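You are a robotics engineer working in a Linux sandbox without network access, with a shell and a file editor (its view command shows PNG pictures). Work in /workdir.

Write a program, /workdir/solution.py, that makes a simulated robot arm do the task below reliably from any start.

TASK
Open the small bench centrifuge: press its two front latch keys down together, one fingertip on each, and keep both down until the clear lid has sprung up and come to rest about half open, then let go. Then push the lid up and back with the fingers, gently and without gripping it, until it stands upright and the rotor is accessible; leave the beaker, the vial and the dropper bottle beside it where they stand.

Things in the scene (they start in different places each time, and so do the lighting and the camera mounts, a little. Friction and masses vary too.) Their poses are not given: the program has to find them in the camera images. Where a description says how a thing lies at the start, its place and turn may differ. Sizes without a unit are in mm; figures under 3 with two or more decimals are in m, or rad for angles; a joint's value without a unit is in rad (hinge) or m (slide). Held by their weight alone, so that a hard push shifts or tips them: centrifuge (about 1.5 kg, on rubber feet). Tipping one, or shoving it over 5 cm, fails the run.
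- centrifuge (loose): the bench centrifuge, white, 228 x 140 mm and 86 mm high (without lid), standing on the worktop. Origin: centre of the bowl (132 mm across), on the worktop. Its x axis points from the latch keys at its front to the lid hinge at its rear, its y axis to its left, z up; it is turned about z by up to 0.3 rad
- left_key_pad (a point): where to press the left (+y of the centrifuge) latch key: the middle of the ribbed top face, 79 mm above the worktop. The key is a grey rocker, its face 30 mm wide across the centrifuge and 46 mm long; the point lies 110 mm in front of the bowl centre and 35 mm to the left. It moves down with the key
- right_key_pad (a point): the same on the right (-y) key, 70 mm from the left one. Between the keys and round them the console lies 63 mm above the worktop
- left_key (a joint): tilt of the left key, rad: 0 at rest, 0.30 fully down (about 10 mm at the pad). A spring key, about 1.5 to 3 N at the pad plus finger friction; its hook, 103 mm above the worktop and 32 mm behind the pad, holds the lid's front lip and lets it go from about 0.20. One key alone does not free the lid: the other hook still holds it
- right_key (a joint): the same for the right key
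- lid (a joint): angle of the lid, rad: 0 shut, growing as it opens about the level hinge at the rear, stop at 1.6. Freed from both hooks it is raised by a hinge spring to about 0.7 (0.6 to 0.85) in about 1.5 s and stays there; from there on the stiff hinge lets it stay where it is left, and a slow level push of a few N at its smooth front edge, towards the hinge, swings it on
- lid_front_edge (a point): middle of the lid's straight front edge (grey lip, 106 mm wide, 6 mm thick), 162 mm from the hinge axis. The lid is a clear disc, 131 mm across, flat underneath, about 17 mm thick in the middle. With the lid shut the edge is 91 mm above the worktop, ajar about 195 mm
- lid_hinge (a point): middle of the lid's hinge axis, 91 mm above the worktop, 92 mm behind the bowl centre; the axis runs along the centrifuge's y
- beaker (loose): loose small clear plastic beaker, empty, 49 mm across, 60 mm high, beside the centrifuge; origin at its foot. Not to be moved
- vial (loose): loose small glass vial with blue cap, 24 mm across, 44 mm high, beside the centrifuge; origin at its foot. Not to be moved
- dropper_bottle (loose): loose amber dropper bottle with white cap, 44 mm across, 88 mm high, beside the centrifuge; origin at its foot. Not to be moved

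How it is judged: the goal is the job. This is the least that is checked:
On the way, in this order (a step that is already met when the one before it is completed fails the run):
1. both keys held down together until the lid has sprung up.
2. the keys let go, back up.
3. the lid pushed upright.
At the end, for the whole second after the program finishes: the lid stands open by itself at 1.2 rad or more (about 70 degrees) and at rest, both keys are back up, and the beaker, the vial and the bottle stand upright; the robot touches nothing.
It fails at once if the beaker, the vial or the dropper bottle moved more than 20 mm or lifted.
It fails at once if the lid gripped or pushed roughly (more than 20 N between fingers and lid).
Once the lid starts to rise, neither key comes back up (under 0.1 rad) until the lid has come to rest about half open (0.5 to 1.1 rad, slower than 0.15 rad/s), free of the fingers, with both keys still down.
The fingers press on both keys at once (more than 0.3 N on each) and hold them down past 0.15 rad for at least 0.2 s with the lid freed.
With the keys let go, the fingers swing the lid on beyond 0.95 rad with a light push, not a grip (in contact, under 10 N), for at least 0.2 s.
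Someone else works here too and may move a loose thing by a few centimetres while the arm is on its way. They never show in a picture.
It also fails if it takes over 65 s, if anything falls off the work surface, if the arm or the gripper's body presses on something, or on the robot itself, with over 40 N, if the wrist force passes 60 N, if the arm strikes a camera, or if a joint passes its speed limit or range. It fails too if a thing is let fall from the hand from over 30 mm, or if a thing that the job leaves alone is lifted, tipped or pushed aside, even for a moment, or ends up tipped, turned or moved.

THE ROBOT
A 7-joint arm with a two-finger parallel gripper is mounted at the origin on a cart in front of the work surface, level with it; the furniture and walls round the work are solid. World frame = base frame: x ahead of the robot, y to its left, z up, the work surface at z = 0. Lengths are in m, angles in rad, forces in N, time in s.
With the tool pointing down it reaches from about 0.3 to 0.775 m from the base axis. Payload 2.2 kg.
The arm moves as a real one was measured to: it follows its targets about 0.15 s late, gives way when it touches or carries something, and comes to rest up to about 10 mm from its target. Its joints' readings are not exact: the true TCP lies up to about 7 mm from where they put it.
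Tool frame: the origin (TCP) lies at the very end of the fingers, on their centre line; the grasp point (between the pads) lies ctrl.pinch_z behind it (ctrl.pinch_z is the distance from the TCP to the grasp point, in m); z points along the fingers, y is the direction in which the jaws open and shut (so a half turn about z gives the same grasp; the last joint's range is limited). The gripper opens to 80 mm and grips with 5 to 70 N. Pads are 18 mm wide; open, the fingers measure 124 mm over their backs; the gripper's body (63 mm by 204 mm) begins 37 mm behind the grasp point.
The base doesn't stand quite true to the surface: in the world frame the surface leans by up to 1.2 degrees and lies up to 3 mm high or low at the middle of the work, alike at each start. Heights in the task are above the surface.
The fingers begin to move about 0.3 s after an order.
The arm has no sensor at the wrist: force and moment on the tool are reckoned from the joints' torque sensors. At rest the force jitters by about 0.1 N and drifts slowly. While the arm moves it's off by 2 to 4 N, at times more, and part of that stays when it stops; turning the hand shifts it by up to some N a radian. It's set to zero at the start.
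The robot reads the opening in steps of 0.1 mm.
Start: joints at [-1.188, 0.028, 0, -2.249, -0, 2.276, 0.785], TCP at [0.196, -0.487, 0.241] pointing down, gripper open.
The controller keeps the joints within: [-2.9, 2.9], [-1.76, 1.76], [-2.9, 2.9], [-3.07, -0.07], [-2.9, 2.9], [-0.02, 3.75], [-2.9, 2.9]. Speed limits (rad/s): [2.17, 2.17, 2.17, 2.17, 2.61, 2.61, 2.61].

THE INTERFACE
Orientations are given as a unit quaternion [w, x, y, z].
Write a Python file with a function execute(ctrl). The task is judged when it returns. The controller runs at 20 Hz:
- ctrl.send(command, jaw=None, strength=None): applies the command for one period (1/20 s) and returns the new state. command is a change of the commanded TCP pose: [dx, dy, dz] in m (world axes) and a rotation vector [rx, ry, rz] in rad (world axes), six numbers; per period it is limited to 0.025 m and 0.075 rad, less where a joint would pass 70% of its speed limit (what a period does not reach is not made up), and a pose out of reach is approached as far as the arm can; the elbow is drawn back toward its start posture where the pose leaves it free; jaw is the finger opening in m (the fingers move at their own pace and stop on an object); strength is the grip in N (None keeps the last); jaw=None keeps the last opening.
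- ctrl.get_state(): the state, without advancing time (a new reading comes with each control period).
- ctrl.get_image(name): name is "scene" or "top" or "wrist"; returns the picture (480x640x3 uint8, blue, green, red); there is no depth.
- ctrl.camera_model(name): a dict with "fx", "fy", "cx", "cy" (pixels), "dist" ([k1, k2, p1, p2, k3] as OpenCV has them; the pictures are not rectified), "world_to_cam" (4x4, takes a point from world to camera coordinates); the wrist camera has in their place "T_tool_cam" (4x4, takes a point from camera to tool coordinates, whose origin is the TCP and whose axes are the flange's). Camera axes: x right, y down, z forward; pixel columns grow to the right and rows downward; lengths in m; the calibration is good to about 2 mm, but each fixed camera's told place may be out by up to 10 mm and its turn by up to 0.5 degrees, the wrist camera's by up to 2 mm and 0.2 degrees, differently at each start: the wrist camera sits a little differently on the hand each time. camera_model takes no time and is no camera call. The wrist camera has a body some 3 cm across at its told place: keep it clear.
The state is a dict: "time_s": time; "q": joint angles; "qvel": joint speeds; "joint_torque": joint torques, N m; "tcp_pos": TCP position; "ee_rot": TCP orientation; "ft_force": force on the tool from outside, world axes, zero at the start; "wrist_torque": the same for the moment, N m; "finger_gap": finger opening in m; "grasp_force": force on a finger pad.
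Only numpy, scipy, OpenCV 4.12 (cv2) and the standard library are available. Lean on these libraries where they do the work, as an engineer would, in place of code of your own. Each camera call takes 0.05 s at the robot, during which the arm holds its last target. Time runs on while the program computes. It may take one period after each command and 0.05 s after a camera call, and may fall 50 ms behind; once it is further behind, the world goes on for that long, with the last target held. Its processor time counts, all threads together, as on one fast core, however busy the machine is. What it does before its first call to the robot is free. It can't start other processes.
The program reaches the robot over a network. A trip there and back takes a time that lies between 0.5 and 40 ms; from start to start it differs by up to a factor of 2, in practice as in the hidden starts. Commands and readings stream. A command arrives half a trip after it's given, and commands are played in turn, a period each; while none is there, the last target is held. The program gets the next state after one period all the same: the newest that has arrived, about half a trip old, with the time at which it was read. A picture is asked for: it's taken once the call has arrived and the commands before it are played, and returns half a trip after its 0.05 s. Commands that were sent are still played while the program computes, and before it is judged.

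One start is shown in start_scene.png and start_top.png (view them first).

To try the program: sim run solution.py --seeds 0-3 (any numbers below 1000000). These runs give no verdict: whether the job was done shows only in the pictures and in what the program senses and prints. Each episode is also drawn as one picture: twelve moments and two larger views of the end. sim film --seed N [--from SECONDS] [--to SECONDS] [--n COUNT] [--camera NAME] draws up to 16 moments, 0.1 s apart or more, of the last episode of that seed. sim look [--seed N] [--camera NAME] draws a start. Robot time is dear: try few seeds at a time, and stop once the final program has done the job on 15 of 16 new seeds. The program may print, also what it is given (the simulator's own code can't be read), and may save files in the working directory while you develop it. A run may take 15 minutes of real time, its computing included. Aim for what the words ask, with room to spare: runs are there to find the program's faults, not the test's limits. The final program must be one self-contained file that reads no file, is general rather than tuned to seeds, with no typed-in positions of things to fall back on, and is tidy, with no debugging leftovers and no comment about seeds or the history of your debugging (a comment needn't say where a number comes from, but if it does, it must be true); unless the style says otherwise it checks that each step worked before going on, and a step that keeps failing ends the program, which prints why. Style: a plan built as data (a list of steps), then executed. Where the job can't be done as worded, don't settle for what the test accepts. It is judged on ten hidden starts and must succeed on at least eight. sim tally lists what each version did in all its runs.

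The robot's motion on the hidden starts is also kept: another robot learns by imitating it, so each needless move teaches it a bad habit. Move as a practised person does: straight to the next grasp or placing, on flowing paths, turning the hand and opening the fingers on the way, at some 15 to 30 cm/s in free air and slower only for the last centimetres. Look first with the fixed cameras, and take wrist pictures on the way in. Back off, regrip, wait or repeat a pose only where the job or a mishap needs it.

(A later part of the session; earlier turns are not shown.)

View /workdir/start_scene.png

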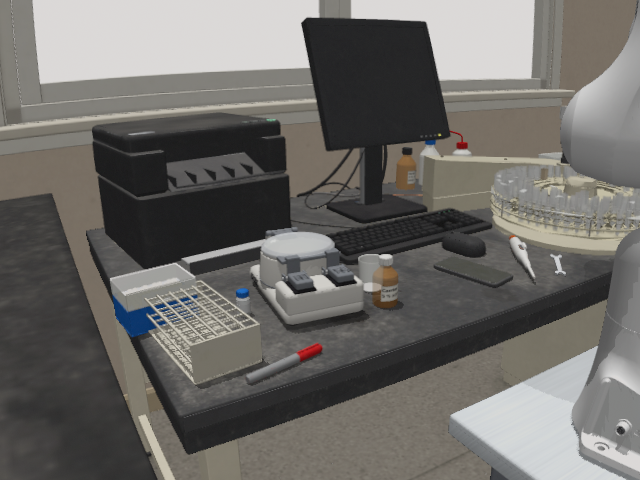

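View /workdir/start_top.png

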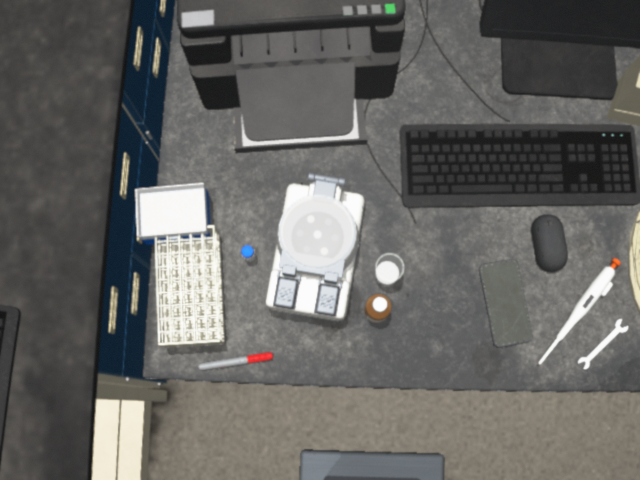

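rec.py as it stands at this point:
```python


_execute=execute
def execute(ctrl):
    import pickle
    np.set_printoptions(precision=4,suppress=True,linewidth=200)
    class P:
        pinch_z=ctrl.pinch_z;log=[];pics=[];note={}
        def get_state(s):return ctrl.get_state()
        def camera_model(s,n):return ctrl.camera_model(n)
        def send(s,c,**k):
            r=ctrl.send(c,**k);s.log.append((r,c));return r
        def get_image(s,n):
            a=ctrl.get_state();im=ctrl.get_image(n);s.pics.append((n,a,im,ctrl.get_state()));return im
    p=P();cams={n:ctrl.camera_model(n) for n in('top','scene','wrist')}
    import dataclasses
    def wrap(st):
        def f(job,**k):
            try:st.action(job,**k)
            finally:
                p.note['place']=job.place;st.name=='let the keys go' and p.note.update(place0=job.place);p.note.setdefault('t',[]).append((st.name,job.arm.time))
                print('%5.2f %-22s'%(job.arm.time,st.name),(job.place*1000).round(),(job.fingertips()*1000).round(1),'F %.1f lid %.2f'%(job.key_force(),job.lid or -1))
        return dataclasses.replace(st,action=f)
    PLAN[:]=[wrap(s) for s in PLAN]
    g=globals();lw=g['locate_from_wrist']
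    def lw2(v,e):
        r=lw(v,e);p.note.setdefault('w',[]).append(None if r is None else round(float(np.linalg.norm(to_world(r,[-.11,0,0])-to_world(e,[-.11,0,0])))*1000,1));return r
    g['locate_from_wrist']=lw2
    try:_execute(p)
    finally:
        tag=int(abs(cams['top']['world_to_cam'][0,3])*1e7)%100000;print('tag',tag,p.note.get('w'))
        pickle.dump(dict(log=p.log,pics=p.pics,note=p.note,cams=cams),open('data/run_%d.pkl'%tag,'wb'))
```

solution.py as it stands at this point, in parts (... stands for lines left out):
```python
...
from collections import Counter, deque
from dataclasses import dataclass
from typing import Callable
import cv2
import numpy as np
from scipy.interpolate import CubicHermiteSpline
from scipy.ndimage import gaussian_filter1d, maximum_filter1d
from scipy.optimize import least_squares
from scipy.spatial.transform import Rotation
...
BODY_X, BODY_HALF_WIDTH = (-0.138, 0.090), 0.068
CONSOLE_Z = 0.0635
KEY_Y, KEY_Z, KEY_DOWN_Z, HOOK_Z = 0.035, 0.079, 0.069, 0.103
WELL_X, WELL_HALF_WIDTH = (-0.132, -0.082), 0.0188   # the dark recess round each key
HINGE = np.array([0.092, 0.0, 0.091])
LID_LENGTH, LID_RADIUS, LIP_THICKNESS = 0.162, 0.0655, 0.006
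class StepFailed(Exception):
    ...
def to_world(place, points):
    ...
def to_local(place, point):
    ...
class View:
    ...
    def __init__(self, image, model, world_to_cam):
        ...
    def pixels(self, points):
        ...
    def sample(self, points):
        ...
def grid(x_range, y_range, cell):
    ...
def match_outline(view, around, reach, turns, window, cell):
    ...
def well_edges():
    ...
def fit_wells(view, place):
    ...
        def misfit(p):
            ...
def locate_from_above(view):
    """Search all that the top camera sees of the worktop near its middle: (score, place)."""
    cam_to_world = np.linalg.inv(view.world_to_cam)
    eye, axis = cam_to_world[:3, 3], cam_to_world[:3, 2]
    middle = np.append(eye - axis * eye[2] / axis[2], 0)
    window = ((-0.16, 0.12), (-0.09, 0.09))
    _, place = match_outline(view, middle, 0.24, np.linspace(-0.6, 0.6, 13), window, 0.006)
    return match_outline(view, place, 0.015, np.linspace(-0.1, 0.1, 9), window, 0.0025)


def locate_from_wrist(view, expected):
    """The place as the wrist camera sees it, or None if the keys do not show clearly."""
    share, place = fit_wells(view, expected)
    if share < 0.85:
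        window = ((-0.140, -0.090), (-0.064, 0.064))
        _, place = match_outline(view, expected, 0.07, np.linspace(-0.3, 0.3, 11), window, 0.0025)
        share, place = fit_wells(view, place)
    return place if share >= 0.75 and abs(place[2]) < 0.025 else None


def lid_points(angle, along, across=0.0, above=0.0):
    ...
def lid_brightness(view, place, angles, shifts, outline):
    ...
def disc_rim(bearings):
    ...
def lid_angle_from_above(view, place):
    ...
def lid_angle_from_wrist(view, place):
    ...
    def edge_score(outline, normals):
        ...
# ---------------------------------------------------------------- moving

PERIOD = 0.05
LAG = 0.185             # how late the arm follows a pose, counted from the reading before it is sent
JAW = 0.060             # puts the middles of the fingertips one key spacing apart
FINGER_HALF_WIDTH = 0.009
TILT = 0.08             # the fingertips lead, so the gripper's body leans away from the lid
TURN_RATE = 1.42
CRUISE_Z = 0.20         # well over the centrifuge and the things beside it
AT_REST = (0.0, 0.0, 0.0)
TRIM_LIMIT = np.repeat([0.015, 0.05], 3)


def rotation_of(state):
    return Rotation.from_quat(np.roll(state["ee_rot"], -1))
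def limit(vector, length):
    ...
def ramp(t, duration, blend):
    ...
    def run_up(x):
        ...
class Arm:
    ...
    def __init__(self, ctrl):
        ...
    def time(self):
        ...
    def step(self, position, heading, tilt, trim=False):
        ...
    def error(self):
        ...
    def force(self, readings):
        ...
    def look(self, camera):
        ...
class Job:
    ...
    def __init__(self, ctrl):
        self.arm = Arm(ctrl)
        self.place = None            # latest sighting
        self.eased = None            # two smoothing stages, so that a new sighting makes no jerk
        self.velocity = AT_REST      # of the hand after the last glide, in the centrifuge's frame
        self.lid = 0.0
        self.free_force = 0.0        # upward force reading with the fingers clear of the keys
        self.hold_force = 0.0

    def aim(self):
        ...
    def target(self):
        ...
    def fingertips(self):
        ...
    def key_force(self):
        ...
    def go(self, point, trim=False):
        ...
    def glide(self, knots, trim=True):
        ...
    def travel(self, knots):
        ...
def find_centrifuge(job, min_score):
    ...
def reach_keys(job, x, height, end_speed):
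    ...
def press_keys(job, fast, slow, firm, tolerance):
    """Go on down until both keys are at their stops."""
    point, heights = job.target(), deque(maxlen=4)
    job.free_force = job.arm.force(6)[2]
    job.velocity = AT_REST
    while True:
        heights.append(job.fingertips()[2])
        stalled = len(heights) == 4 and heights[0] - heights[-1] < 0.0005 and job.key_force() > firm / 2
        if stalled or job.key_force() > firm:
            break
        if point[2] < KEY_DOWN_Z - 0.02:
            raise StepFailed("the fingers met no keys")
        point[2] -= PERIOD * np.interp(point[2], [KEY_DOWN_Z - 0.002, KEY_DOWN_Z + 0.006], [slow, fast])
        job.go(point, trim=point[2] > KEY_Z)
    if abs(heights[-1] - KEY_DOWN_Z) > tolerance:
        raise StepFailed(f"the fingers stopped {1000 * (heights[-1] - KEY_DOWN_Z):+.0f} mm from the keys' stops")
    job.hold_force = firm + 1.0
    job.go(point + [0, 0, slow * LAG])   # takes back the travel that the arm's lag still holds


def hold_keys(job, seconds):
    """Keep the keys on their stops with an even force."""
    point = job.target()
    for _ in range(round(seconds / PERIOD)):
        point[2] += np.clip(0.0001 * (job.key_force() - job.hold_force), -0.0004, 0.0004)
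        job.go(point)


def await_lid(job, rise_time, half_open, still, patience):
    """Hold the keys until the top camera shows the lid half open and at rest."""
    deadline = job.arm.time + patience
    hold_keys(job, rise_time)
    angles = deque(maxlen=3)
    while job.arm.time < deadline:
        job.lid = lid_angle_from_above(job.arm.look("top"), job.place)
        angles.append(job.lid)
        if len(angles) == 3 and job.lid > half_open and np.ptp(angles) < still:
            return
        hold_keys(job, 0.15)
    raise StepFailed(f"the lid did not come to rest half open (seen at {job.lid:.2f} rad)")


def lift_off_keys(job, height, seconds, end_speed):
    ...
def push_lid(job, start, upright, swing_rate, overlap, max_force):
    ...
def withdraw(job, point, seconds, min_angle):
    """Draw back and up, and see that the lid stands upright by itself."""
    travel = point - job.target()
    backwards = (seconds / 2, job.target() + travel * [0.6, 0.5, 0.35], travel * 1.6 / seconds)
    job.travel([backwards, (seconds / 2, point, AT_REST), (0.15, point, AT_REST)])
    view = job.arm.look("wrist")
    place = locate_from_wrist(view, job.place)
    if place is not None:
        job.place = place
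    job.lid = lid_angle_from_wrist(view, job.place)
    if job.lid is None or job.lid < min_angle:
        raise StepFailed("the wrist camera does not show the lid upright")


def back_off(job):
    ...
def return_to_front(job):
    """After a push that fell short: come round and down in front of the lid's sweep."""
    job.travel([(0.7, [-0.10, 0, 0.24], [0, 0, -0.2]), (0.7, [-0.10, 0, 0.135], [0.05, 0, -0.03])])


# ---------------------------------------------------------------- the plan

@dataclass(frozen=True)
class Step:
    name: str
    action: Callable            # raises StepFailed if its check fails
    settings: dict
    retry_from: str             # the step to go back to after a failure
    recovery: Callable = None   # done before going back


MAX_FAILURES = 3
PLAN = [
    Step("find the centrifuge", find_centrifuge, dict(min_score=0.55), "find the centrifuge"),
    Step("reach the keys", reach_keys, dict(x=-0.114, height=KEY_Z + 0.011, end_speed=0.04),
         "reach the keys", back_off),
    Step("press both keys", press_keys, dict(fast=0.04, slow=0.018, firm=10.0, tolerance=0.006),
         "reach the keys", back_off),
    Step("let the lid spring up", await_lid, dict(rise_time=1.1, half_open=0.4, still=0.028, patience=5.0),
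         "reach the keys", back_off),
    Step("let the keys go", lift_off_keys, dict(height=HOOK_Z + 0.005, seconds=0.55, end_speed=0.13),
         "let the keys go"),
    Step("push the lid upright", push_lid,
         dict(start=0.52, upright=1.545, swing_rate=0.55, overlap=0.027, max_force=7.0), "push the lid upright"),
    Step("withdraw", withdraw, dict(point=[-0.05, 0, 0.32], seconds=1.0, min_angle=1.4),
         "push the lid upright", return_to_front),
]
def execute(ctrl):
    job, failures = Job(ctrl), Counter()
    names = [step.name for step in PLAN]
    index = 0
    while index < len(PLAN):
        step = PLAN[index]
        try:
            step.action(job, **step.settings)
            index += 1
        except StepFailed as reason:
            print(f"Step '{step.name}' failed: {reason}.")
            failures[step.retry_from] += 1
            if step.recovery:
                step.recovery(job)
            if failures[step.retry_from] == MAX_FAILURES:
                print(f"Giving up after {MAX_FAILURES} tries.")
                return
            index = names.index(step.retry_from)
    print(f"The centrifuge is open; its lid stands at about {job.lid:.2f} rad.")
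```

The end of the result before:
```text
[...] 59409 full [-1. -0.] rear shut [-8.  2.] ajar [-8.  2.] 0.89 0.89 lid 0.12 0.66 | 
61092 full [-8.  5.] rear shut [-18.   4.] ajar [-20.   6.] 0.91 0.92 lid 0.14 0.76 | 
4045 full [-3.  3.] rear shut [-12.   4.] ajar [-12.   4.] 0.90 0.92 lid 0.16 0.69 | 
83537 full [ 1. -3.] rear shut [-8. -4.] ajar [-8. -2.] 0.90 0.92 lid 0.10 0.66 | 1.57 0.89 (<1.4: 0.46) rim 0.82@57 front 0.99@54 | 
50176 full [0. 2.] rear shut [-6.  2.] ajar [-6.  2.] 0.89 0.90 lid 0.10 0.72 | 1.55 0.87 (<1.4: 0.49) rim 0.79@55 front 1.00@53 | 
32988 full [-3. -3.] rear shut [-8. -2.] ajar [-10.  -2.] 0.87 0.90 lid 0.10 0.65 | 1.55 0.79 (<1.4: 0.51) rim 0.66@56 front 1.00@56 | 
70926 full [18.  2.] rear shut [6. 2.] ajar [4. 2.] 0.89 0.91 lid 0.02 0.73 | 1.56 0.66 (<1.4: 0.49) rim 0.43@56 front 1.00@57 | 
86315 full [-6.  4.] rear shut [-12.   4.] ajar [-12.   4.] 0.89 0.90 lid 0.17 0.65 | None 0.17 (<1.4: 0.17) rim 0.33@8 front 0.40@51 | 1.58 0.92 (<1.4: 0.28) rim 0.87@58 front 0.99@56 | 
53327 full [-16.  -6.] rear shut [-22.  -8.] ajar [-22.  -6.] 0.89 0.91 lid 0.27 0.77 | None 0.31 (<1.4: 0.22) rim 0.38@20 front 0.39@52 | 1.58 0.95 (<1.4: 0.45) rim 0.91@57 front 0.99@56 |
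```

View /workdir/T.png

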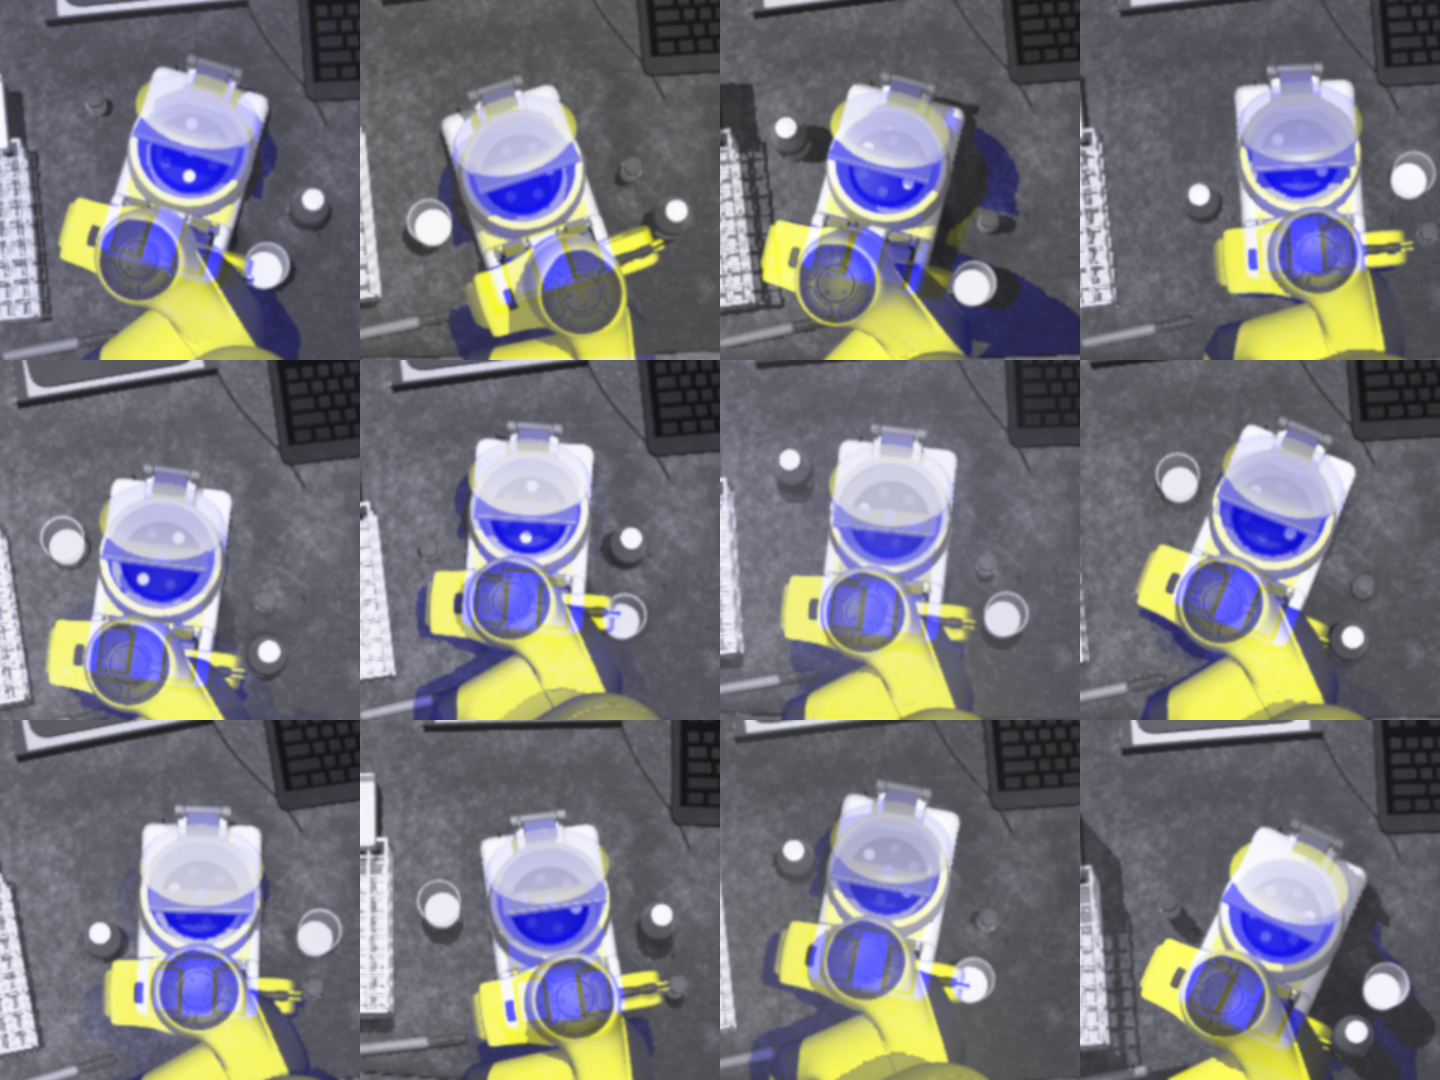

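```bash
cd /workdir; python3 - <<'E'
s=open('percep.py').read()
s=s.replace('''def locate_from_wrist''','''def register_from_above(view, place):
    """Shift a place to where the top camera shows the body's rear end, to cancel its mounting error."""
    return match_outline(view, place, 0.036, [0.0], ((0.05, 0.13), (-0.09, 0.09)), 0.002)[1]


def locate_from_wrist''')
s=s.replace("Search all that the top camera sees of the worktop near its middle","Search the worktop round the middle of the top camera's picture")
open('percep.py','w').write(s)
s=open('steps.py').read()
s=s.replace('''    angles = deque(maxlen=3)
    while job.arm.time < deadline:
        job.lid = lid_angle_from_above(job.arm.look("top"), job.place)
        angles.append(job.lid)
        if len(angles) == 3 and job.lid > half_open and np.ptp(angles) < still:
            return
        hold_keys(job, 0.15)
    raise StepFailed(f"the lid did not come to rest half open (seen at {job.lid:.2f} rad)")
''','''    view = job.arm.look("top")
    place = register_from_above(view, job.place)
    angles = deque([lid_angle_from_above(view, place)], maxlen=3)
    while len(angles) < 3 or angles[-1] < half_open or np.ptp(angles) > still:
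        if job.arm.time > deadline:
            raise StepFailed(f"the lid did not come to rest half open (seen at {angles[-1]:.2f} rad)")
        hold_keys(job, 0.15)
        angles.append(lid_angle_from_above(job.arm.look("top"), place))
    print(f"The lid rests half open at about {angles[-1]:.2f} rad.")
''').replace("half_open=0.4,","half_open=0.45,").replace("patience=5.0","patience=4.0")
s=s.replace('''    job.lid = lid_angle_from_wrist(view, job.place)
    if job.lid is None or job.lid < min_angle:
        raise StepFailed("the wrist camera does not show the lid upright")
''','''    angle = lid_angle_from_wrist(view, job.place)
    if angle is None or angle < min_angle:
        raise StepFailed("the wrist camera does not show the lid upright")
    print(f"The lid stands upright at about {angle:.2f} rad.")
''').replace('''    print(f"The centrifuge is open; its lid stands at about {job.lid:.2f} rad.")\n''','')
s=s.replace("    job.hold_force = firm + 1.0\n","").replace("def hold_keys(job, seconds):","def hold_keys(job, seconds, force):").replace("job.hold_force","force").replace("hold_keys(job, rise_time)","hold_keys(job, rise_time, force)").replace("hold_keys(job, 0.15)","hold_keys(job, 0.15, force)").replace("def await_lid(job, rise_time","def await_lid(job, force, rise_time").replace("await_lid, dict(rise_time","await_lid,\n         dict(force=11.0, rise_time").replace('patience=4.0),\n         "reach','patience=4.0),\n         "reach')
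open('steps.py','w').write(s)
s=open('motion.py').read().replace("        self.lid = 0.0\n","").replace("        self.hold_force = 0.0\n","").replace("TURN_RATE = 1.42\n","TURN_RATE = 1.42        # just under the controller's limit on turning the hand\n");open('motion.py','w').write(s)
s=open('rec.py').read().replace("job.lid or -1","-1");open('rec.py','w').write(s)
E
cat percep.py lid.py motion.py steps.py > solution.py; sed -n '/^# -* moving/,$p' solution.py; awk 'length>112' solution.py
```

```bash
cd /workdir; sim run solution.py --seeds 100-107
```

```text
# ---------------------------------------------------------------- moving

PERIOD = 0.05
LAG = 0.185             # how late the arm follows a pose, counted from the reading before it is sent
JAW = 0.060             # puts the middles of the fingertips one key spacing apart
FINGER_HALF_WIDTH = 0.009
TILT = 0.08             # the fingertips lead, so the gripper's body leans away from the lid
TURN_RATE = 1.42        # just under the controller's limit on turning the hand
CRUISE_Z = 0.20         # well over the centrifuge and the things beside it
AT_REST = (0.0, 0.0, 0.0)
TRIM_LIMIT = np.repeat([0.015, 0.05], 3)


def rotation_of(state):
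    return Rotation.from_quat(np.roll(state["ee_rot"], -1))


def limit(vector, length):
    return vector * min(1.0, length / max(np.linalg.norm(vector), 1e-12))


def ramp(t, duration, blend):
    """Progress from 0 to 1 at an even speed that is taken up and shed smoothly over `blend`."""
    def run_up(x):
        u = np.clip(x / blend, 0, 1)
        return blend * (u ** 3 - u ** 4 / 2) + max(x - blend, 0)
    return min((run_up(t) - run_up(t - duration + blend)) / (duration - blend), 1.0)


class Arm:
    """Streams poses to the controller and trims away the arm's steady tracking error."""

    def __init__(self, ctrl):
        self.ctrl = ctrl
        self.state = ctrl.get_state()
        self.position, rotation = np.array(self.state["tcp_pos"]), rotation_of(self.state)
        self.heading, self.tilt, _ = rotation.as_euler("ZYX")
        self.sent = self.position, rotation
        self.trim = np.zeros(6)
        self.history = deque(maxlen=10)
        self.forces = deque([self.state["ft_force"]], maxlen=20)

    @property
    def time(self):
        return self.state["time_s"]

    def step(self, position, heading, tilt, trim=False):
        """Aim at a pose for one period."""
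        self.position, self.heading, self.tilt = position, heading, tilt
        rotation = Rotation.from_euler("ZYX", [heading, tilt, np.pi])
        self.history.append((self.time, position, rotation))
        if trim:
            self.trim = np.clip(self.trim + 0.1 * self.error(), -TRIM_LIMIT, TRIM_LIMIT)
        move = limit(position + self.trim[:3] - self.sent[0], 0.0245)
        turn = limit((Rotation.from_rotvec(self.trim[3:]) * rotation * self.sent[1].inv()).as_rotvec(), 0.0745)
        self.sent = self.sent[0] + move, Rotation.from_rotvec(turn) * self.sent[1]
        self.state = self.ctrl.send(np.concatenate([move, turn]), jaw=JAW)
        self.forces.append(self.state["ft_force"])

    def error(self):
        """The pose asked for one lag ago less the pose measured now."""
        times, positions, rotations = zip(*self.history)
        errors = np.hstack([np.array(positions) - self.state["tcp_pos"],
                            (Rotation.concatenate(rotations) * rotation_of(self.state).inv()).as_rotvec()])
        return np.array([np.interp(self.time - LAG, times, column) for column in errors.T])

    def force(self, readings):
        """Mean of the latest force readings."""
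        return np.mean(list(self.forces)[-readings:], axis=0)

    def look(self, camera):
        before = self.ctrl.get_state()
        image = self.ctrl.get_image(camera)
        self.state = after = self.ctrl.get_state()
        model = self.ctrl.camera_model(camera)
        if camera != "wrist":
            return View(image, model, np.asarray(model["world_to_cam"]))
        # The picture shows the start of the period that the camera call takes.
        share = 1 - PERIOD / max(after["time_s"] - before["time_s"], PERIOD)
        turn = (rotation_of(after) * rotation_of(before).inv()).as_rotvec()
        tool = np.eye(4)
        tool[:3, :3] = (Rotation.from_rotvec(share * turn) * rotation_of(before)).as_matrix()
        tool[:3, 3] = (1 - share) * np.asarray(before["tcp_pos"]) + share * np.asarray(after["tcp_pos"])
        return View(image, model, np.linalg.inv(tool @ model["T_tool_cam"]))


class Job:
    """The arm and what is known of the centrifuge.

    At the centrifuge the hand is half a turn round, which keeps the wrist camera on the robot's
    side, out of the lid's sweep.
    """

    def __init__(self, ctrl):
        self.arm = Arm(ctrl)
        self.place = None            # latest sighting
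        self.eased = None            # two smoothing stages, so that a new sighting makes no jerk
        self.velocity = AT_REST      # of the hand after the last glide, in the centrifuge's frame
        self.free_force = 0.0        # upward force reading with the fingers clear of the keys

    def aim(self):
        """Ease one period towards the latest sighting and return the place to steer by."""
        self.eased[0] += 0.4 * (self.place - self.eased[0])
        self.eased[1] += 0.4 * (self.eased[0] - self.eased[1])
        return self.eased[1]

    def target(self):
        """Where the fingertips are being sent, in the centrifuge's frame."""
        return to_local(self.eased[1], self.arm.position)

    def fingertips(self):
        """Where the fingertips are, in the centrifuge's frame."""
        return to_local(self.place, self.arm.state["tcp_pos"])

    def key_force(self):
        return self.arm.force(2)[2] - self.free_force

    def go(self, point, trim=False):
        aim = self.aim()
        self.arm.step(to_world(aim, point), np.pi + aim[3], TILT, trim)

    def glide(self, knots, trim=True):
        """Flow on through (seconds, point, velocity) knots; yields the time after each period."""
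        seconds, points, velocities = zip((0.0, self.target(), self.velocity), *knots)
        path = CubicHermiteSpline(np.cumsum(seconds), points, velocities)
        times = np.linspace(0, path.x[-1], round(path.x[-1] / PERIOD) + 1)
        for t in times[1:]:
            self.velocity = path(t, 1)
            self.go(path(t), trim)
            yield t

    def travel(self, knots):
        """A glide that needs neither watching nor precision."""
        for _ in self.glide(knots, trim=False):
            pass


# ---------------------------------------------------------------- the steps

def find_centrifuge(job, min_score):
    score, place = locate_from_above(job.arm.look("top"))
    if score < min_score:
        raise StepFailed(f"the top camera shows no centrifuge (match {score:.2f})")
    job.place, job.eased = place, np.array([place, place])


def reach_keys(job, x, height, end_speed):
    """One flowing move to just over the keys, steered by wrist pictures on the way down."""
    arm = job.arm
    start, heading, tilt = arm.position, arm.heading, arm.tilt
    turning = max(abs(np.pi + job.place[3] - heading) / TURN_RATE + 0.6, 1.0)
    end = turning + 0.35
    knots = [(0.0, start[2], 0.0), (end, height, -end_speed)]
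    if turning > 2.0:
        knots.insert(1, (turning - 0.9, CRUISE_Z, -0.06))
    descent = CubicHermiteSpline(*zip(*knots))
    t, pace, next_look, seen = 0.0, 1.0, end - 0.85, False
    deadline = arm.time + end + 4.0
    while t < end:
        if arm.time > deadline:
            raise StepFailed("the wrist camera gets no steady sight of the keys")
        t += pace * PERIOD
        aim, turned = job.aim(), ramp(t, turning, min(0.6, turning / 2))
        position = start + (to_world(aim, [x, 0, 0]) - start) * ramp(t, turning - 0.2, min(0.8, turning / 3))
        position[2] = descent(min(t, end)) + aim[2] * t / end
        arm.step(position, heading + (np.pi + aim[3] - heading) * turned, tilt + (TILT - tilt) * turned,
                 trim=t > turning - 1.2)
        next_look -= PERIOD
        if next_look <= 0:
            place = locate_from_wrist(arm.look("wrist"), job.place)
            seen = place is not None
            job.place, next_look = (place, 0.26) if seen else (job.place, 0.16)
        # The descent waits above the hooks while the keys are unseen or have been moved.
        miss = np.linalg.norm(to_world(job.place, [x, 0, 0]) - to_world(aim, [x, 0, 0]))
        allowed = 0.004 + 0.5 * max(position[2] - HOOK_Z - 0.01, 0)
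        clear = miss < allowed if seen else position[2] > HOOK_Z + 0.045
        pace += 0.5 * (clear - pace)
    if not seen:
        raise StepFailed("the wrist camera lost sight of the keys")


def press_keys(job, fast, slow, firm, tolerance):
    """Go on down until both keys are at their stops."""
    point, heights = job.target(), deque(maxlen=4)
    job.free_force = job.arm.force(6)[2]
    job.velocity = AT_REST
    while True:
        heights.append(job.fingertips()[2])
        stalled = len(heights) == 4 and heights[0] - heights[-1] < 0.0005 and job.key_force() > firm / 2
        if stalled or job.key_force() > firm:
            break
        if point[2] < KEY_DOWN_Z - 0.02:
            raise StepFailed("the fingers met no keys")
        point[2] -= PERIOD * np.interp(point[2], [KEY_DOWN_Z - 0.002, KEY_DOWN_Z + 0.006], [slow, fast])
        job.go(point, trim=point[2] > KEY_Z)
    if abs(heights[-1] - KEY_DOWN_Z) > tolerance:
        raise StepFailed(f"the fingers stopped {1000 * (heights[-1] - KEY_DOWN_Z):+.0f} mm from the keys' stops")
    job.go(point + [0, 0, slow * LAG])   # takes back the travel that the arm's lag still holds


def hold_keys(job, seconds, force):
    """Keep the keys on their stops with an even force."""
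    point = job.target()
    for _ in range(round(seconds / PERIOD)):
        point[2] += np.clip(0.0001 * (job.key_force() - force), -0.0004, 0.0004)
        job.go(point)


def await_lid(job, force, rise_time, half_open, still, patience):
    """Hold the keys until the top camera shows the lid half open and at rest."""
    deadline = job.arm.time + patience
    hold_keys(job, rise_time, force)
    view = job.arm.look("top")
    place = register_from_above(view, job.place)
    angles = deque([lid_angle_from_above(view, place)], maxlen=3)
    while len(angles) < 3 or angles[-1] < half_open or np.ptp(angles) > still:
        if job.arm.time > deadline:
            raise StepFailed(f"the lid did not come to rest half open (seen at {angles[-1]:.2f} rad)")
        hold_keys(job, 0.15, force)
        angles.append(lid_angle_from_above(job.arm.look("top"), place))
    print(f"The lid rests half open at about {angles[-1]:.2f} rad.")


def lift_off_keys(job, height, seconds, end_speed):
    """Rise straight up until the keys are let go."""
    job.travel([(seconds, [*job.target()[:2], height], [0, 0, end_speed])])
    if job.fingertips()[2] < KEY_DOWN_Z + 0.005:
        raise StepFailed("the fingers did not come off the keys")


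def push_lid(job, start, upright, swing_rate, overlap, max_force):
    """Carry the lid's front edge along its arc on the sides of the open fingers.

    The fingertips stay `overlap` below the edge, and the gripper's body stays above it.
    """
    angles = np.linspace(start, upright, 8)
    points = lid_points(angles, LID_LENGTH) - [FINGER_HALF_WIDTH + LIP_THICKNESS / 2, 0, overlap]
    velocities = swing_rate * LID_LENGTH * np.column_stack([np.sin(angles), 0 * angles, np.cos(angles)])
    seconds = np.diff(angles, prepend=0) / swing_rate
    seconds[0] = max(np.linalg.norm(points[0] - job.target()) / 0.16, 0.3)
    seconds[-1], velocities[-1] = 2 * seconds[-1], 0
    backwards, free = to_world(job.place, [1, 0, 0]) - job.place[:3], None
    for t in job.glide(list(zip(seconds, points, velocities))):
        if t <= seconds[0]:
            free = job.arm.force(6)
        elif (free - job.arm.force(3)) @ backwards > max_force:
            print("The lid resists; the push ends here.")
            job.velocity = AT_REST
            return


def withdraw(job, point, seconds, min_angle):
    """Draw back and up, and see that the lid stands upright by itself."""
    travel = point - job.target()
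    backwards = (seconds / 2, job.target() + travel * [0.6, 0.5, 0.35], travel * 1.6 / seconds)
    job.travel([backwards, (seconds / 2, point, AT_REST), (0.15, point, AT_REST)])
    view = job.arm.look("wrist")
    place = locate_from_wrist(view, job.place)
    if place is not None:
        job.place = place
    angle = lid_angle_from_wrist(view, job.place)
    if angle is None or angle < min_angle:
        raise StepFailed("the wrist camera does not show the lid upright")
    print(f"The lid stands upright at about {angle:.2f} rad.")


def back_off(job):
    """After a mishap at the keys: rise to where the wrist camera has a wide view."""
    job.velocity = AT_REST
    job.travel([(0.8, [*job.target()[:2], CRUISE_Z - 0.02], AT_REST)])


def return_to_front(job):
    """After a push that fell short: come round and down in front of the lid's sweep."""
    job.travel([(0.7, [-0.10, 0, 0.24], [0, 0, -0.2]), (0.7, [-0.10, 0, 0.135], [0.05, 0, -0.03])])


# ---------------------------------------------------------------- the plan

@dataclass(frozen=True)
class Step:
    name: str
    action: Callable            # raises StepFailed if its check fails
    settings: dict
    retry_from: str             # the step to go back to after a failure
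    recovery: Callable = None   # done before going back


MAX_FAILURES = 3
PLAN = [
    Step("find the centrifuge", find_centrifuge, dict(min_score=0.55), "find the centrifuge"),
    Step("reach the keys", reach_keys, dict(x=-0.114, height=KEY_Z + 0.011, end_speed=0.04),
         "reach the keys", back_off),
    Step("press both keys", press_keys, dict(fast=0.04, slow=0.018, firm=10.0, tolerance=0.006),
         "reach the keys", back_off),
    Step("let the lid spring up", await_lid,
         dict(force=11.0, rise_time=1.1, half_open=0.45, still=0.028, patience=4.0),
         "reach the keys", back_off),
    Step("let the keys go", lift_off_keys, dict(height=HOOK_Z + 0.005, seconds=0.55, end_speed=0.13),
         "let the keys go"),
    Step("push the lid upright", push_lid,
         dict(start=0.52, upright=1.545, swing_rate=0.55, overlap=0.027, max_force=7.0), "push the lid upright"),
    Step("withdraw", withdraw, dict(point=[-0.05, 0, 0.32], seconds=1.0, min_angle=1.4),
         "push the lid upright", return_to_front),
]


def execute(ctrl):
    job, failures = Job(ctrl), Counter()
    names = [step.name for step in PLAN]
    index = 0
    while index < len(PLAN):
        step = PLAN[index]
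        try:
            step.action(job, **step.settings)
            index += 1
        except StepFailed as reason:
            print(f"Step '{step.name}' failed: {reason}.")
            failures[step.retry_from] += 1
            if step.recovery:
                step.recovery(job)
            if failures[step.retry_from] == MAX_FAILURES:
                print(f"Giving up after {MAX_FAILURES} tries.")
                return
            index = names.index(step.retry_from)
        raise StepFailed(f"the fingers stopped {1000 * (heights[-1] - KEY_DOWN_Z):+.0f} mm from the keys' stops")
         dict(start=0.52, upright=1.545, swing_rate=0.55, overlap=0.027, max_force=7.0), "push the lid upright"),
```

```text
seed 100: ran (12.43 s)
  peaks (forces smoothed over 0.04 s; joint_speed as a share of its limit): {'wrist_N': 16.69, 'joint_speed': 0.37}
  printed:
    The lid rests half open at about 0.74 rad.
    The lid stands upright at about 1.55 rad.
seed 101: ran (12.53 s)
  peaks (forces smoothed over 0.04 s; joint_speed as a share of its limit): {'wrist_N': 16.55, 'joint_speed': 0.42}
  printed:
    The lid rests half open at about 0.69 rad.
    The lid stands upright at about 1.56 rad.
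seed 102: ran (12.33 s)
  peaks (forces smoothed over 0.04 s; joint_speed as a share of its limit): {'wrist_N': 17.8, 'joint_speed': 0.4}
  printed:
    The lid rests half open at about 0.68 rad.
    The lid stands upright at about 1.54 rad.
seed 103: ran (12.58 s)
  peaks (forces smoothed over 0.04 s; joint_speed as a share of its limit): {'wrist_N': 16.55, 'joint_speed': 0.46}
  printed:
    The lid rests half open at about 0.68 rad.
    The lid stands upright at about 1.57 rad.
seed 104: ran (12.23 s)
  peaks (forces smoothed over 0.04 s; joint_speed as a share of its limit): {'wrist_N': 16.9, 'joint_speed': 0.39}
  printed:
    The lid rests half open at about 0.68 rad.
    The lid stands upright at about 1.56 rad.
seed 105: ran (12.34 s)
  peaks (forces smoothed over 0.04 s; joint_speed as a share of its limit): {'wrist_N': 17.64, 'joint_speed': 0.4}
  printed:
    The lid rests half open at about 0.67 rad.
    The lid stands upright at about 1.56 rad.
seed 106: ran (12.58 s)
  peaks (forces smoothed over 0.04 s; joint_speed as a share of its limit): {'wrist_N': 16.55, 'joint_speed': 0.43}
  printed:
    The lid rests half open at about 0.77 rad.
    The lid stands upright at about 1.54 rad.
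seed 107: ran (12.39 s)
  peaks (forces smoothed over 0.04 s; joint_speed as a share of its limit): {'wrist_N': 17.66, 'joint_speed': 0.45}
  printed:
    The lid rests half open at about 0.74 rad.
    The lid stands upright at about 1.56 rad.
seed 100 drawn, picture: /workdir/pics/film_32_100.png
seed 101 drawn, picture: /workdir/pics/film_32_101.png
seed 102 drawn, picture: /workdir/pics/film_32_102.png
seed 103 drawn, picture: /workdir/pics/film_32_103.png
seed 104 drawn, picture: /workdir/pics/film_32_104.png
seed 105 drawn, picture: /workdir/pics/film_32_105.png
seed 106 drawn, picture: /workdir/pics/film_32_106.png
seed 107 drawn, picture: /workdir/pics/film_32_107.png
8 run
```

```bash
cd /workdir; sim run solution.py --seeds 108-115 | grep -v drawn; python3 - <<'E'
import cv2,glob,numpy as np
for name,seeds in(('T.png',range(100,108)),('S.png',range(108,116))):
    O=[]
    for s in seeds:
        im=cv2.imread(sorted(glob.glob(f'pics/film_*_{s}.png'))[-1])
        z=lambda r,c:cv2.resize(im[r*225+40:r*225+170,c*300+90:c*300+220],(300,300),interpolation=2)
        O.append(np.hstack([z(0,0),z(2,3),cv2.resize(im[675:,:600],(400,300))]))
    cv2.imwrite(name,np.vstack([np.hstack(O[i:i+2]) for i in range(0,8,2)]))
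E
```

View /workdir/T.png

View /workdir/S.png

```text
seed 108: ran (12.44 s)
  peaks (forces smoothed over 0.04 s; joint_speed as a share of its limit): {'wrist_N': 17.36, 'joint_speed': 0.43}
  printed:
    The lid rests half open at about 0.66 rad.
    The lid stands upright at about 1.56 rad.
seed 109: ran (12.44 s)
  peaks (forces smoothed over 0.04 s; joint_speed as a share of its limit): {'wrist_N': 16.87, 'joint_speed': 0.41}
  printed:
    The lid rests half open at about 0.79 rad.
    The lid stands upright at about 1.55 rad.
seed 110: ran (12.39 s)
  peaks (forces smoothed over 0.04 s; joint_speed as a share of its limit): {'wrist_N': 16.05, 'joint_speed': 0.43}
  printed:
    The lid rests half open at about 0.69 rad.
    The lid stands upright at about 1.56 rad.
seed 111: ran (12.48 s)
  peaks (forces smoothed over 0.04 s; joint_speed as a share of its limit): {'wrist_N': 16.13, 'joint_speed': 0.47}
  printed:
    The lid rests half open at about 0.72 rad.
    The lid stands upright at about 1.55 rad.
seed 112: ran (12.4 s)
  peaks (forces smoothed over 0.04 s; joint_speed as a share of its limit): {'wrist_N': 15.34, 'joint_speed': 0.36}
  printed:
    The lid rests half open at about 0.74 rad.
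    The lid stands upright at about 1.55 rad.
seed 113: ran (12.58 s)
  peaks (forces smoothed over 0.04 s; joint_speed as a share of its limit): {'wrist_N': 16.39, 'joint_speed': 0.45}
  printed:
    The lid rests half open at about 0.81 rad.
    The lid stands upright at about 1.54 rad.
seed 114: ran (12.64 s)
  peaks (forces smoothed over 0.04 s; joint_speed as a share of its limit): {'wrist_N': 18.05, 'joint_speed': 0.48}
  printed:
    The lid rests half open at about 0.71 rad.
    The lid stands upright at about 1.56 rad.
seed 115: ran (12.64 s)
  peaks (forces smoothed over 0.04 s; joint_speed as a share of its limit): {'wrist_N': 19.38, 'joint_speed': 0.49}
  printed:
    The lid rests half open at about 0.72 rad.
    The lid stands upright at about 1.55 rad.
8 run
```

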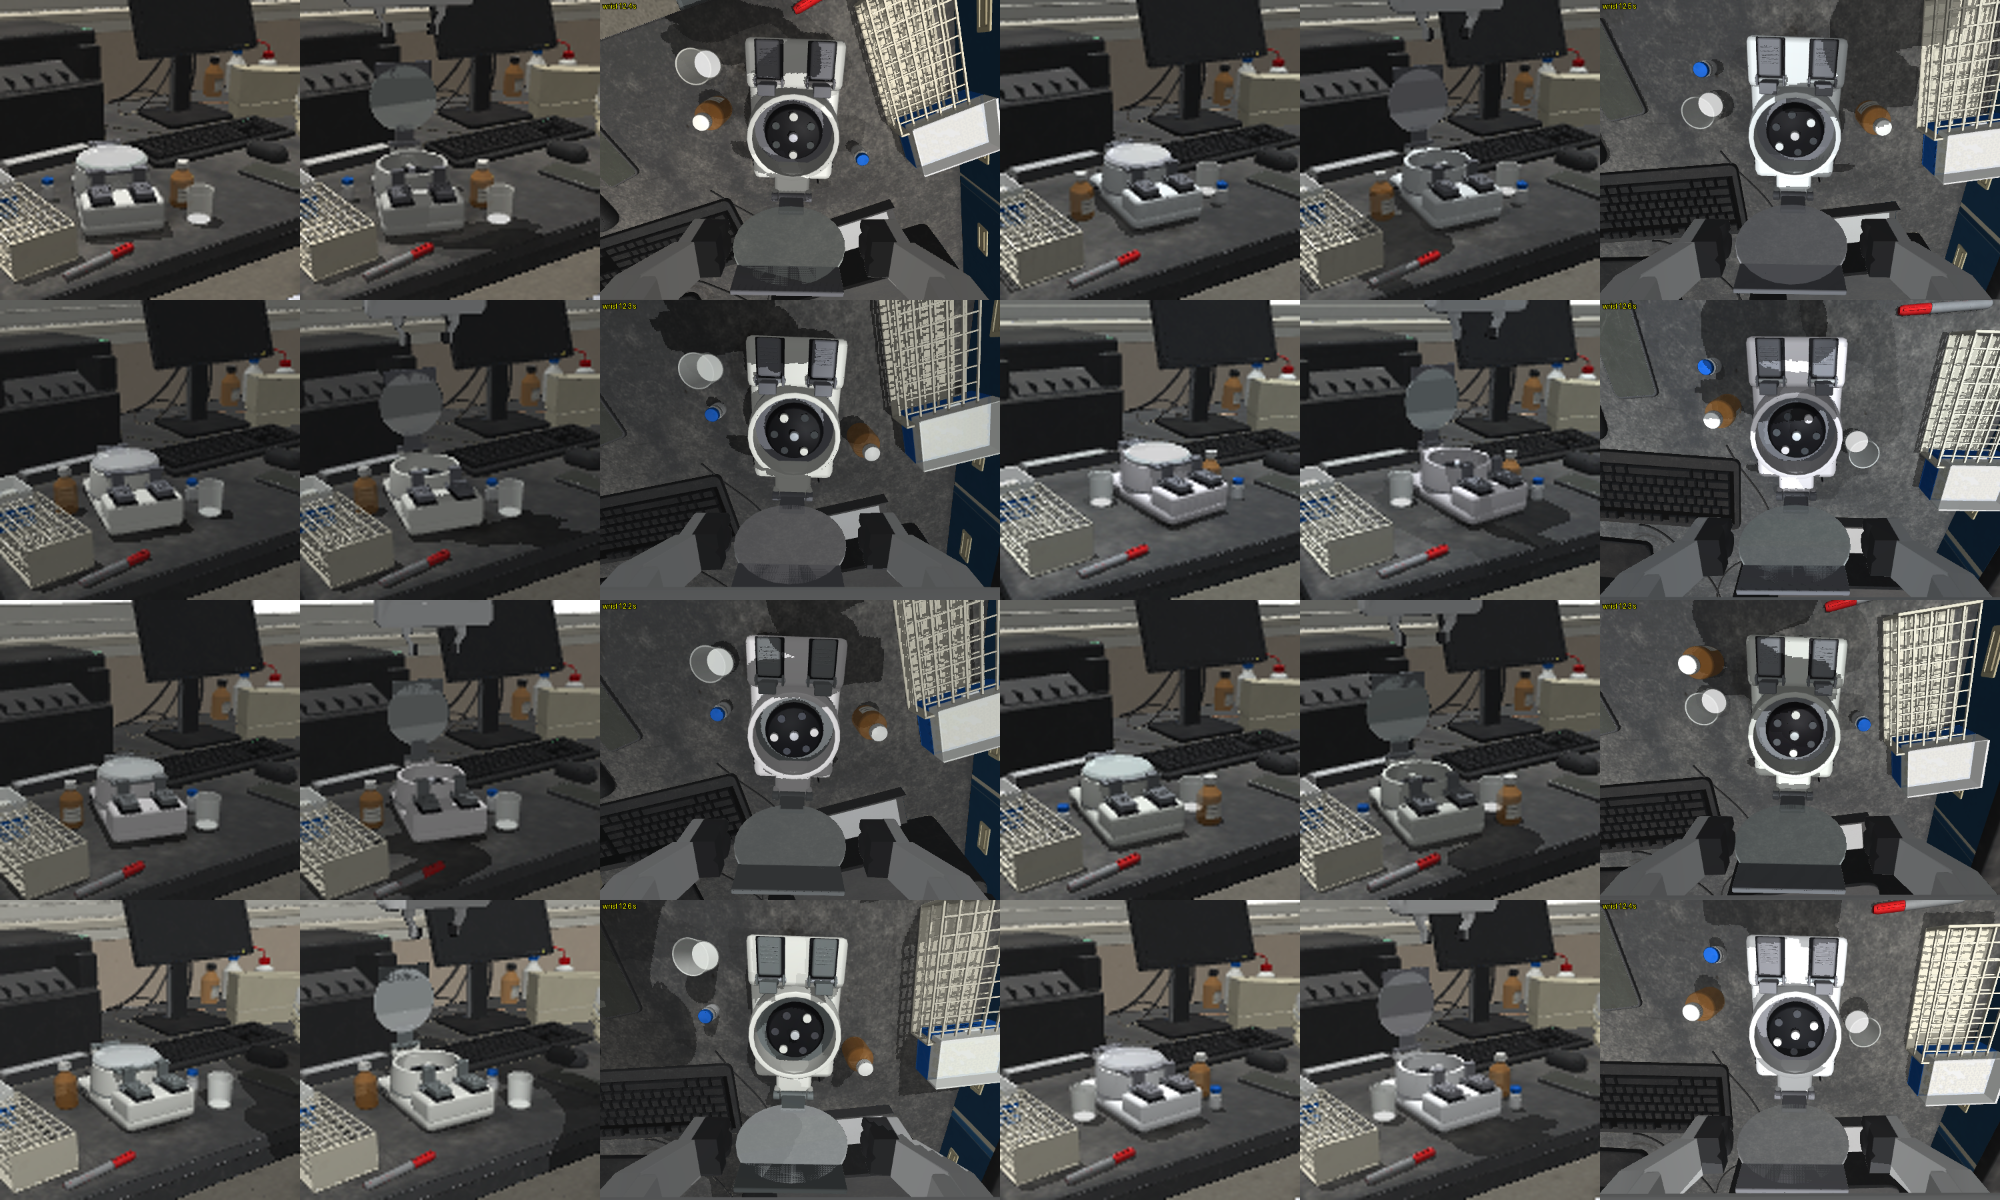

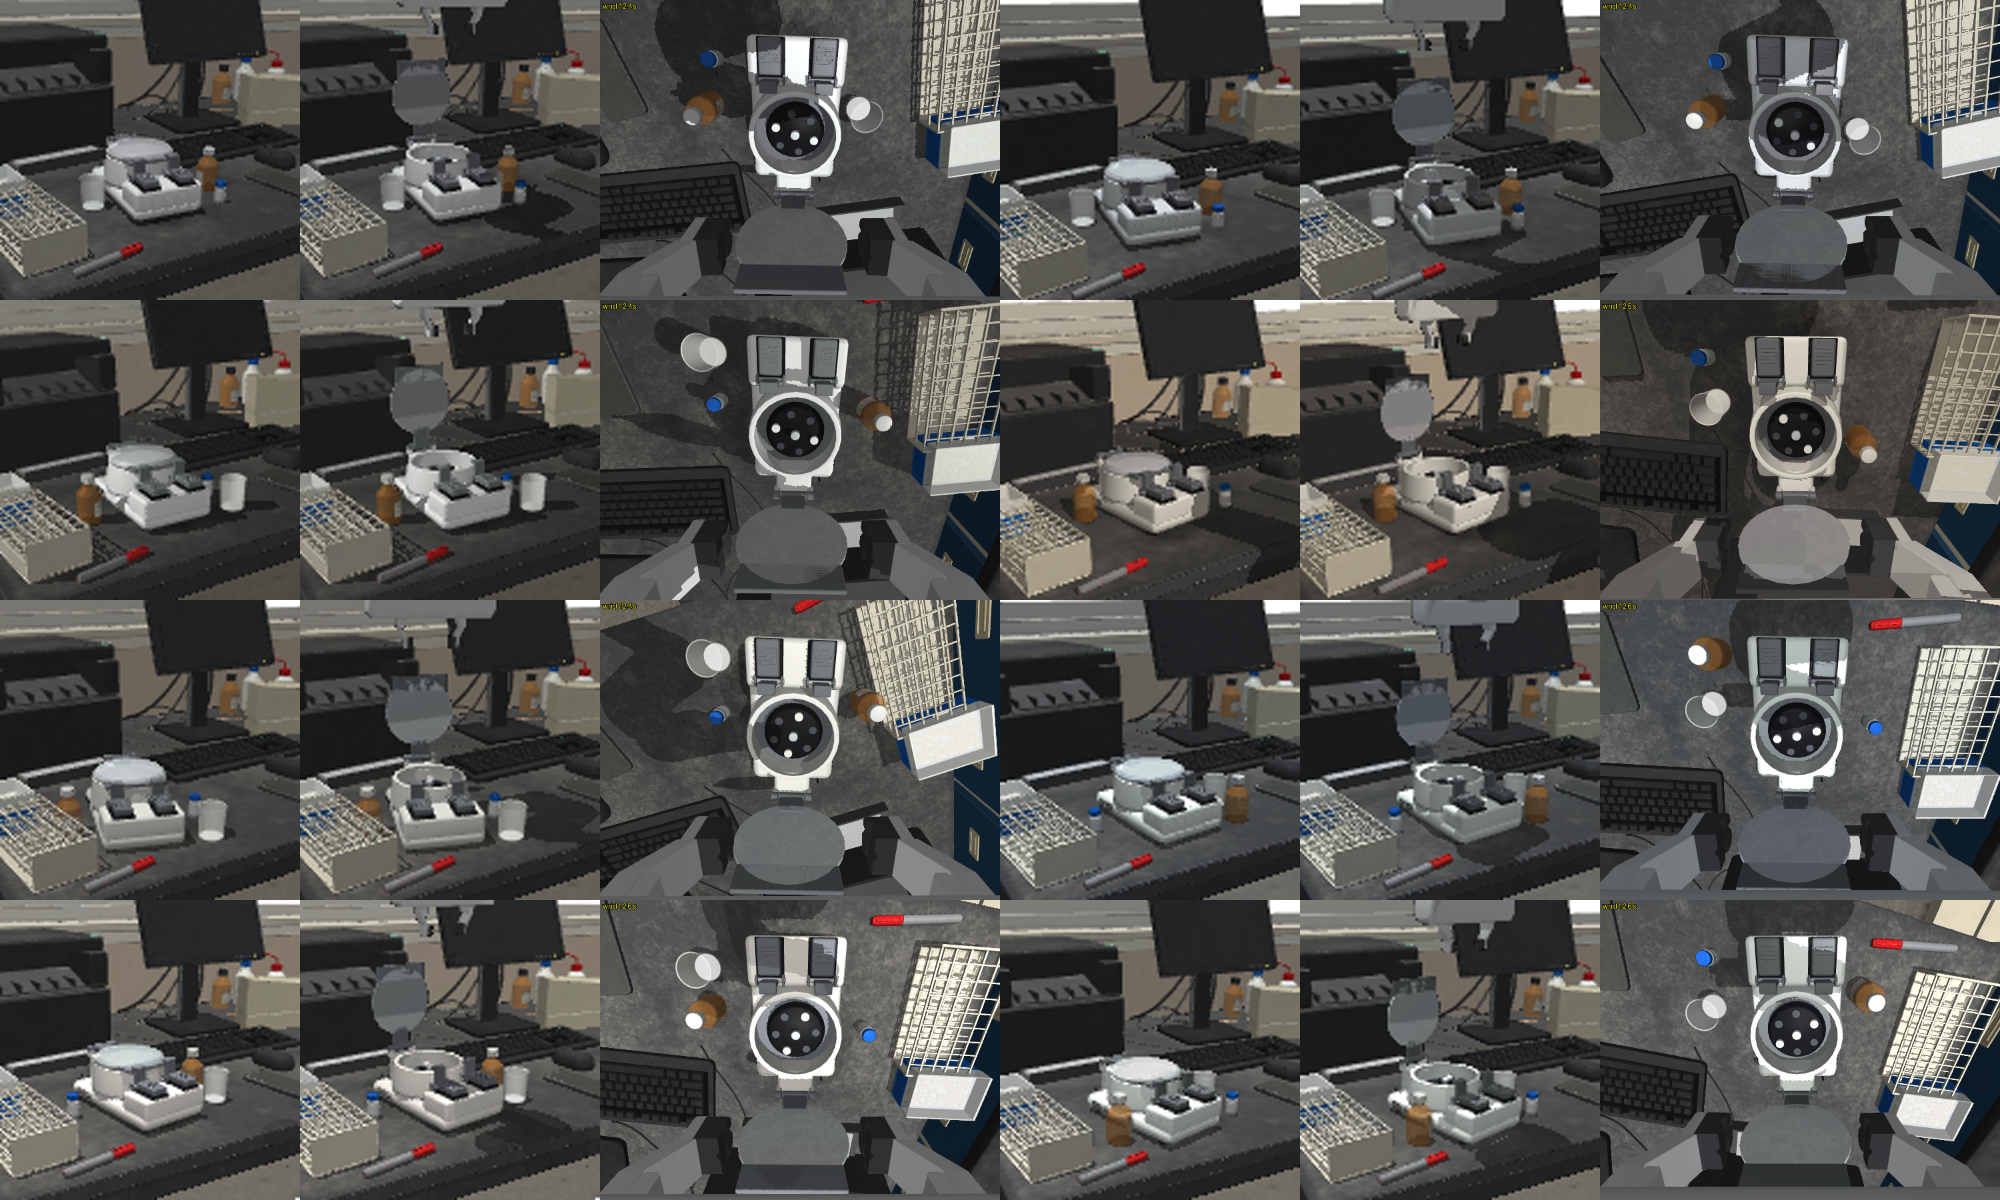

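```bash
cd /workdir; sim tally | tail -25; sed -n 1,32p solution.py; grep -n "LOG\|open(\|seed" solution.py; mkdir -p dev; mv *.py T.png S.png data dev/ ; mv dev/solution.py .; ls
```

```text
version 1, probe.py: 8 runs, on seeds 0-7; peak wrist force 0 N, highest fall 0 mm, largest shift of a thing to be left alone 0 mm
version 2, probe2.py: 3 runs, on seeds 0-2; peak wrist force 1 N, highest fall 0 mm, largest shift of a thing to be left alone 0 mm
version 3, dev.py: 3 runs, on seeds 0-2; peak wrist force 23 N, highest fall 0 mm, largest shift of a thing to be left alone 0 mm
version 4, dev.py: 4 runs, on seeds 3-6; peak wrist force 20 N, highest fall 0 mm, largest shift of a thing to be left alone 0 mm
version 5, dev.py: 4 runs, on seeds 6-9; peak wrist force 17 N, highest fall 0 mm, largest shift of a thing to be left alone 0 mm
version 6, devf.py: 2 runs, on seeds 10-11; peak wrist force 15 N, highest fall 0 mm, largest shift of a thing to be left alone 0 mm
version 7, solution.py as it stands: 16 runs, on seeds 100-115; peak wrist force 19 N, highest fall 0 mm, largest shift of a thing to be left alone 0 mm
"""Open the bench centrifuge: press both latch keys, let the lid spring up, push it upright.

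The centrifuge's place is a vector (x, y, z, yaw). The top camera finds it roughly, the wrist
camera refines it on the way in, and all motions are laid out in the centrifuge's own frame.
"""
from collections import Counter, deque
from dataclasses import dataclass
from typing import Callable

import cv2
import numpy as np
from scipy.interpolate import CubicHermiteSpline
from scipy.ndimage import gaussian_filter1d, maximum_filter1d
from scipy.optimize import least_squares
from scipy.spatial.transform import Rotation

cv2.setNumThreads(1)

# The centrifuge in its own frame.
BODY_X, BODY_HALF_WIDTH = (-0.138, 0.090), 0.068
CONSOLE_Z = 0.0635
KEY_Y, KEY_Z, KEY_DOWN_Z, HOOK_Z = 0.035, 0.079, 0.069, 0.103
WELL_X, WELL_HALF_WIDTH = (-0.132, -0.082), 0.0188   # the dark recess round each key
HINGE = np.array([0.092, 0.0, 0.091])
LID_LENGTH, LID_RADIUS, LIP_THICKNESS = 0.162, 0.0655, 0.006


class StepFailed(Exception):
    """A step did not have the effect it should have had."""


# ---------------------------------------------------------------- seeing
dev
pics
solution.py
start_scene.png
start_top.png
```

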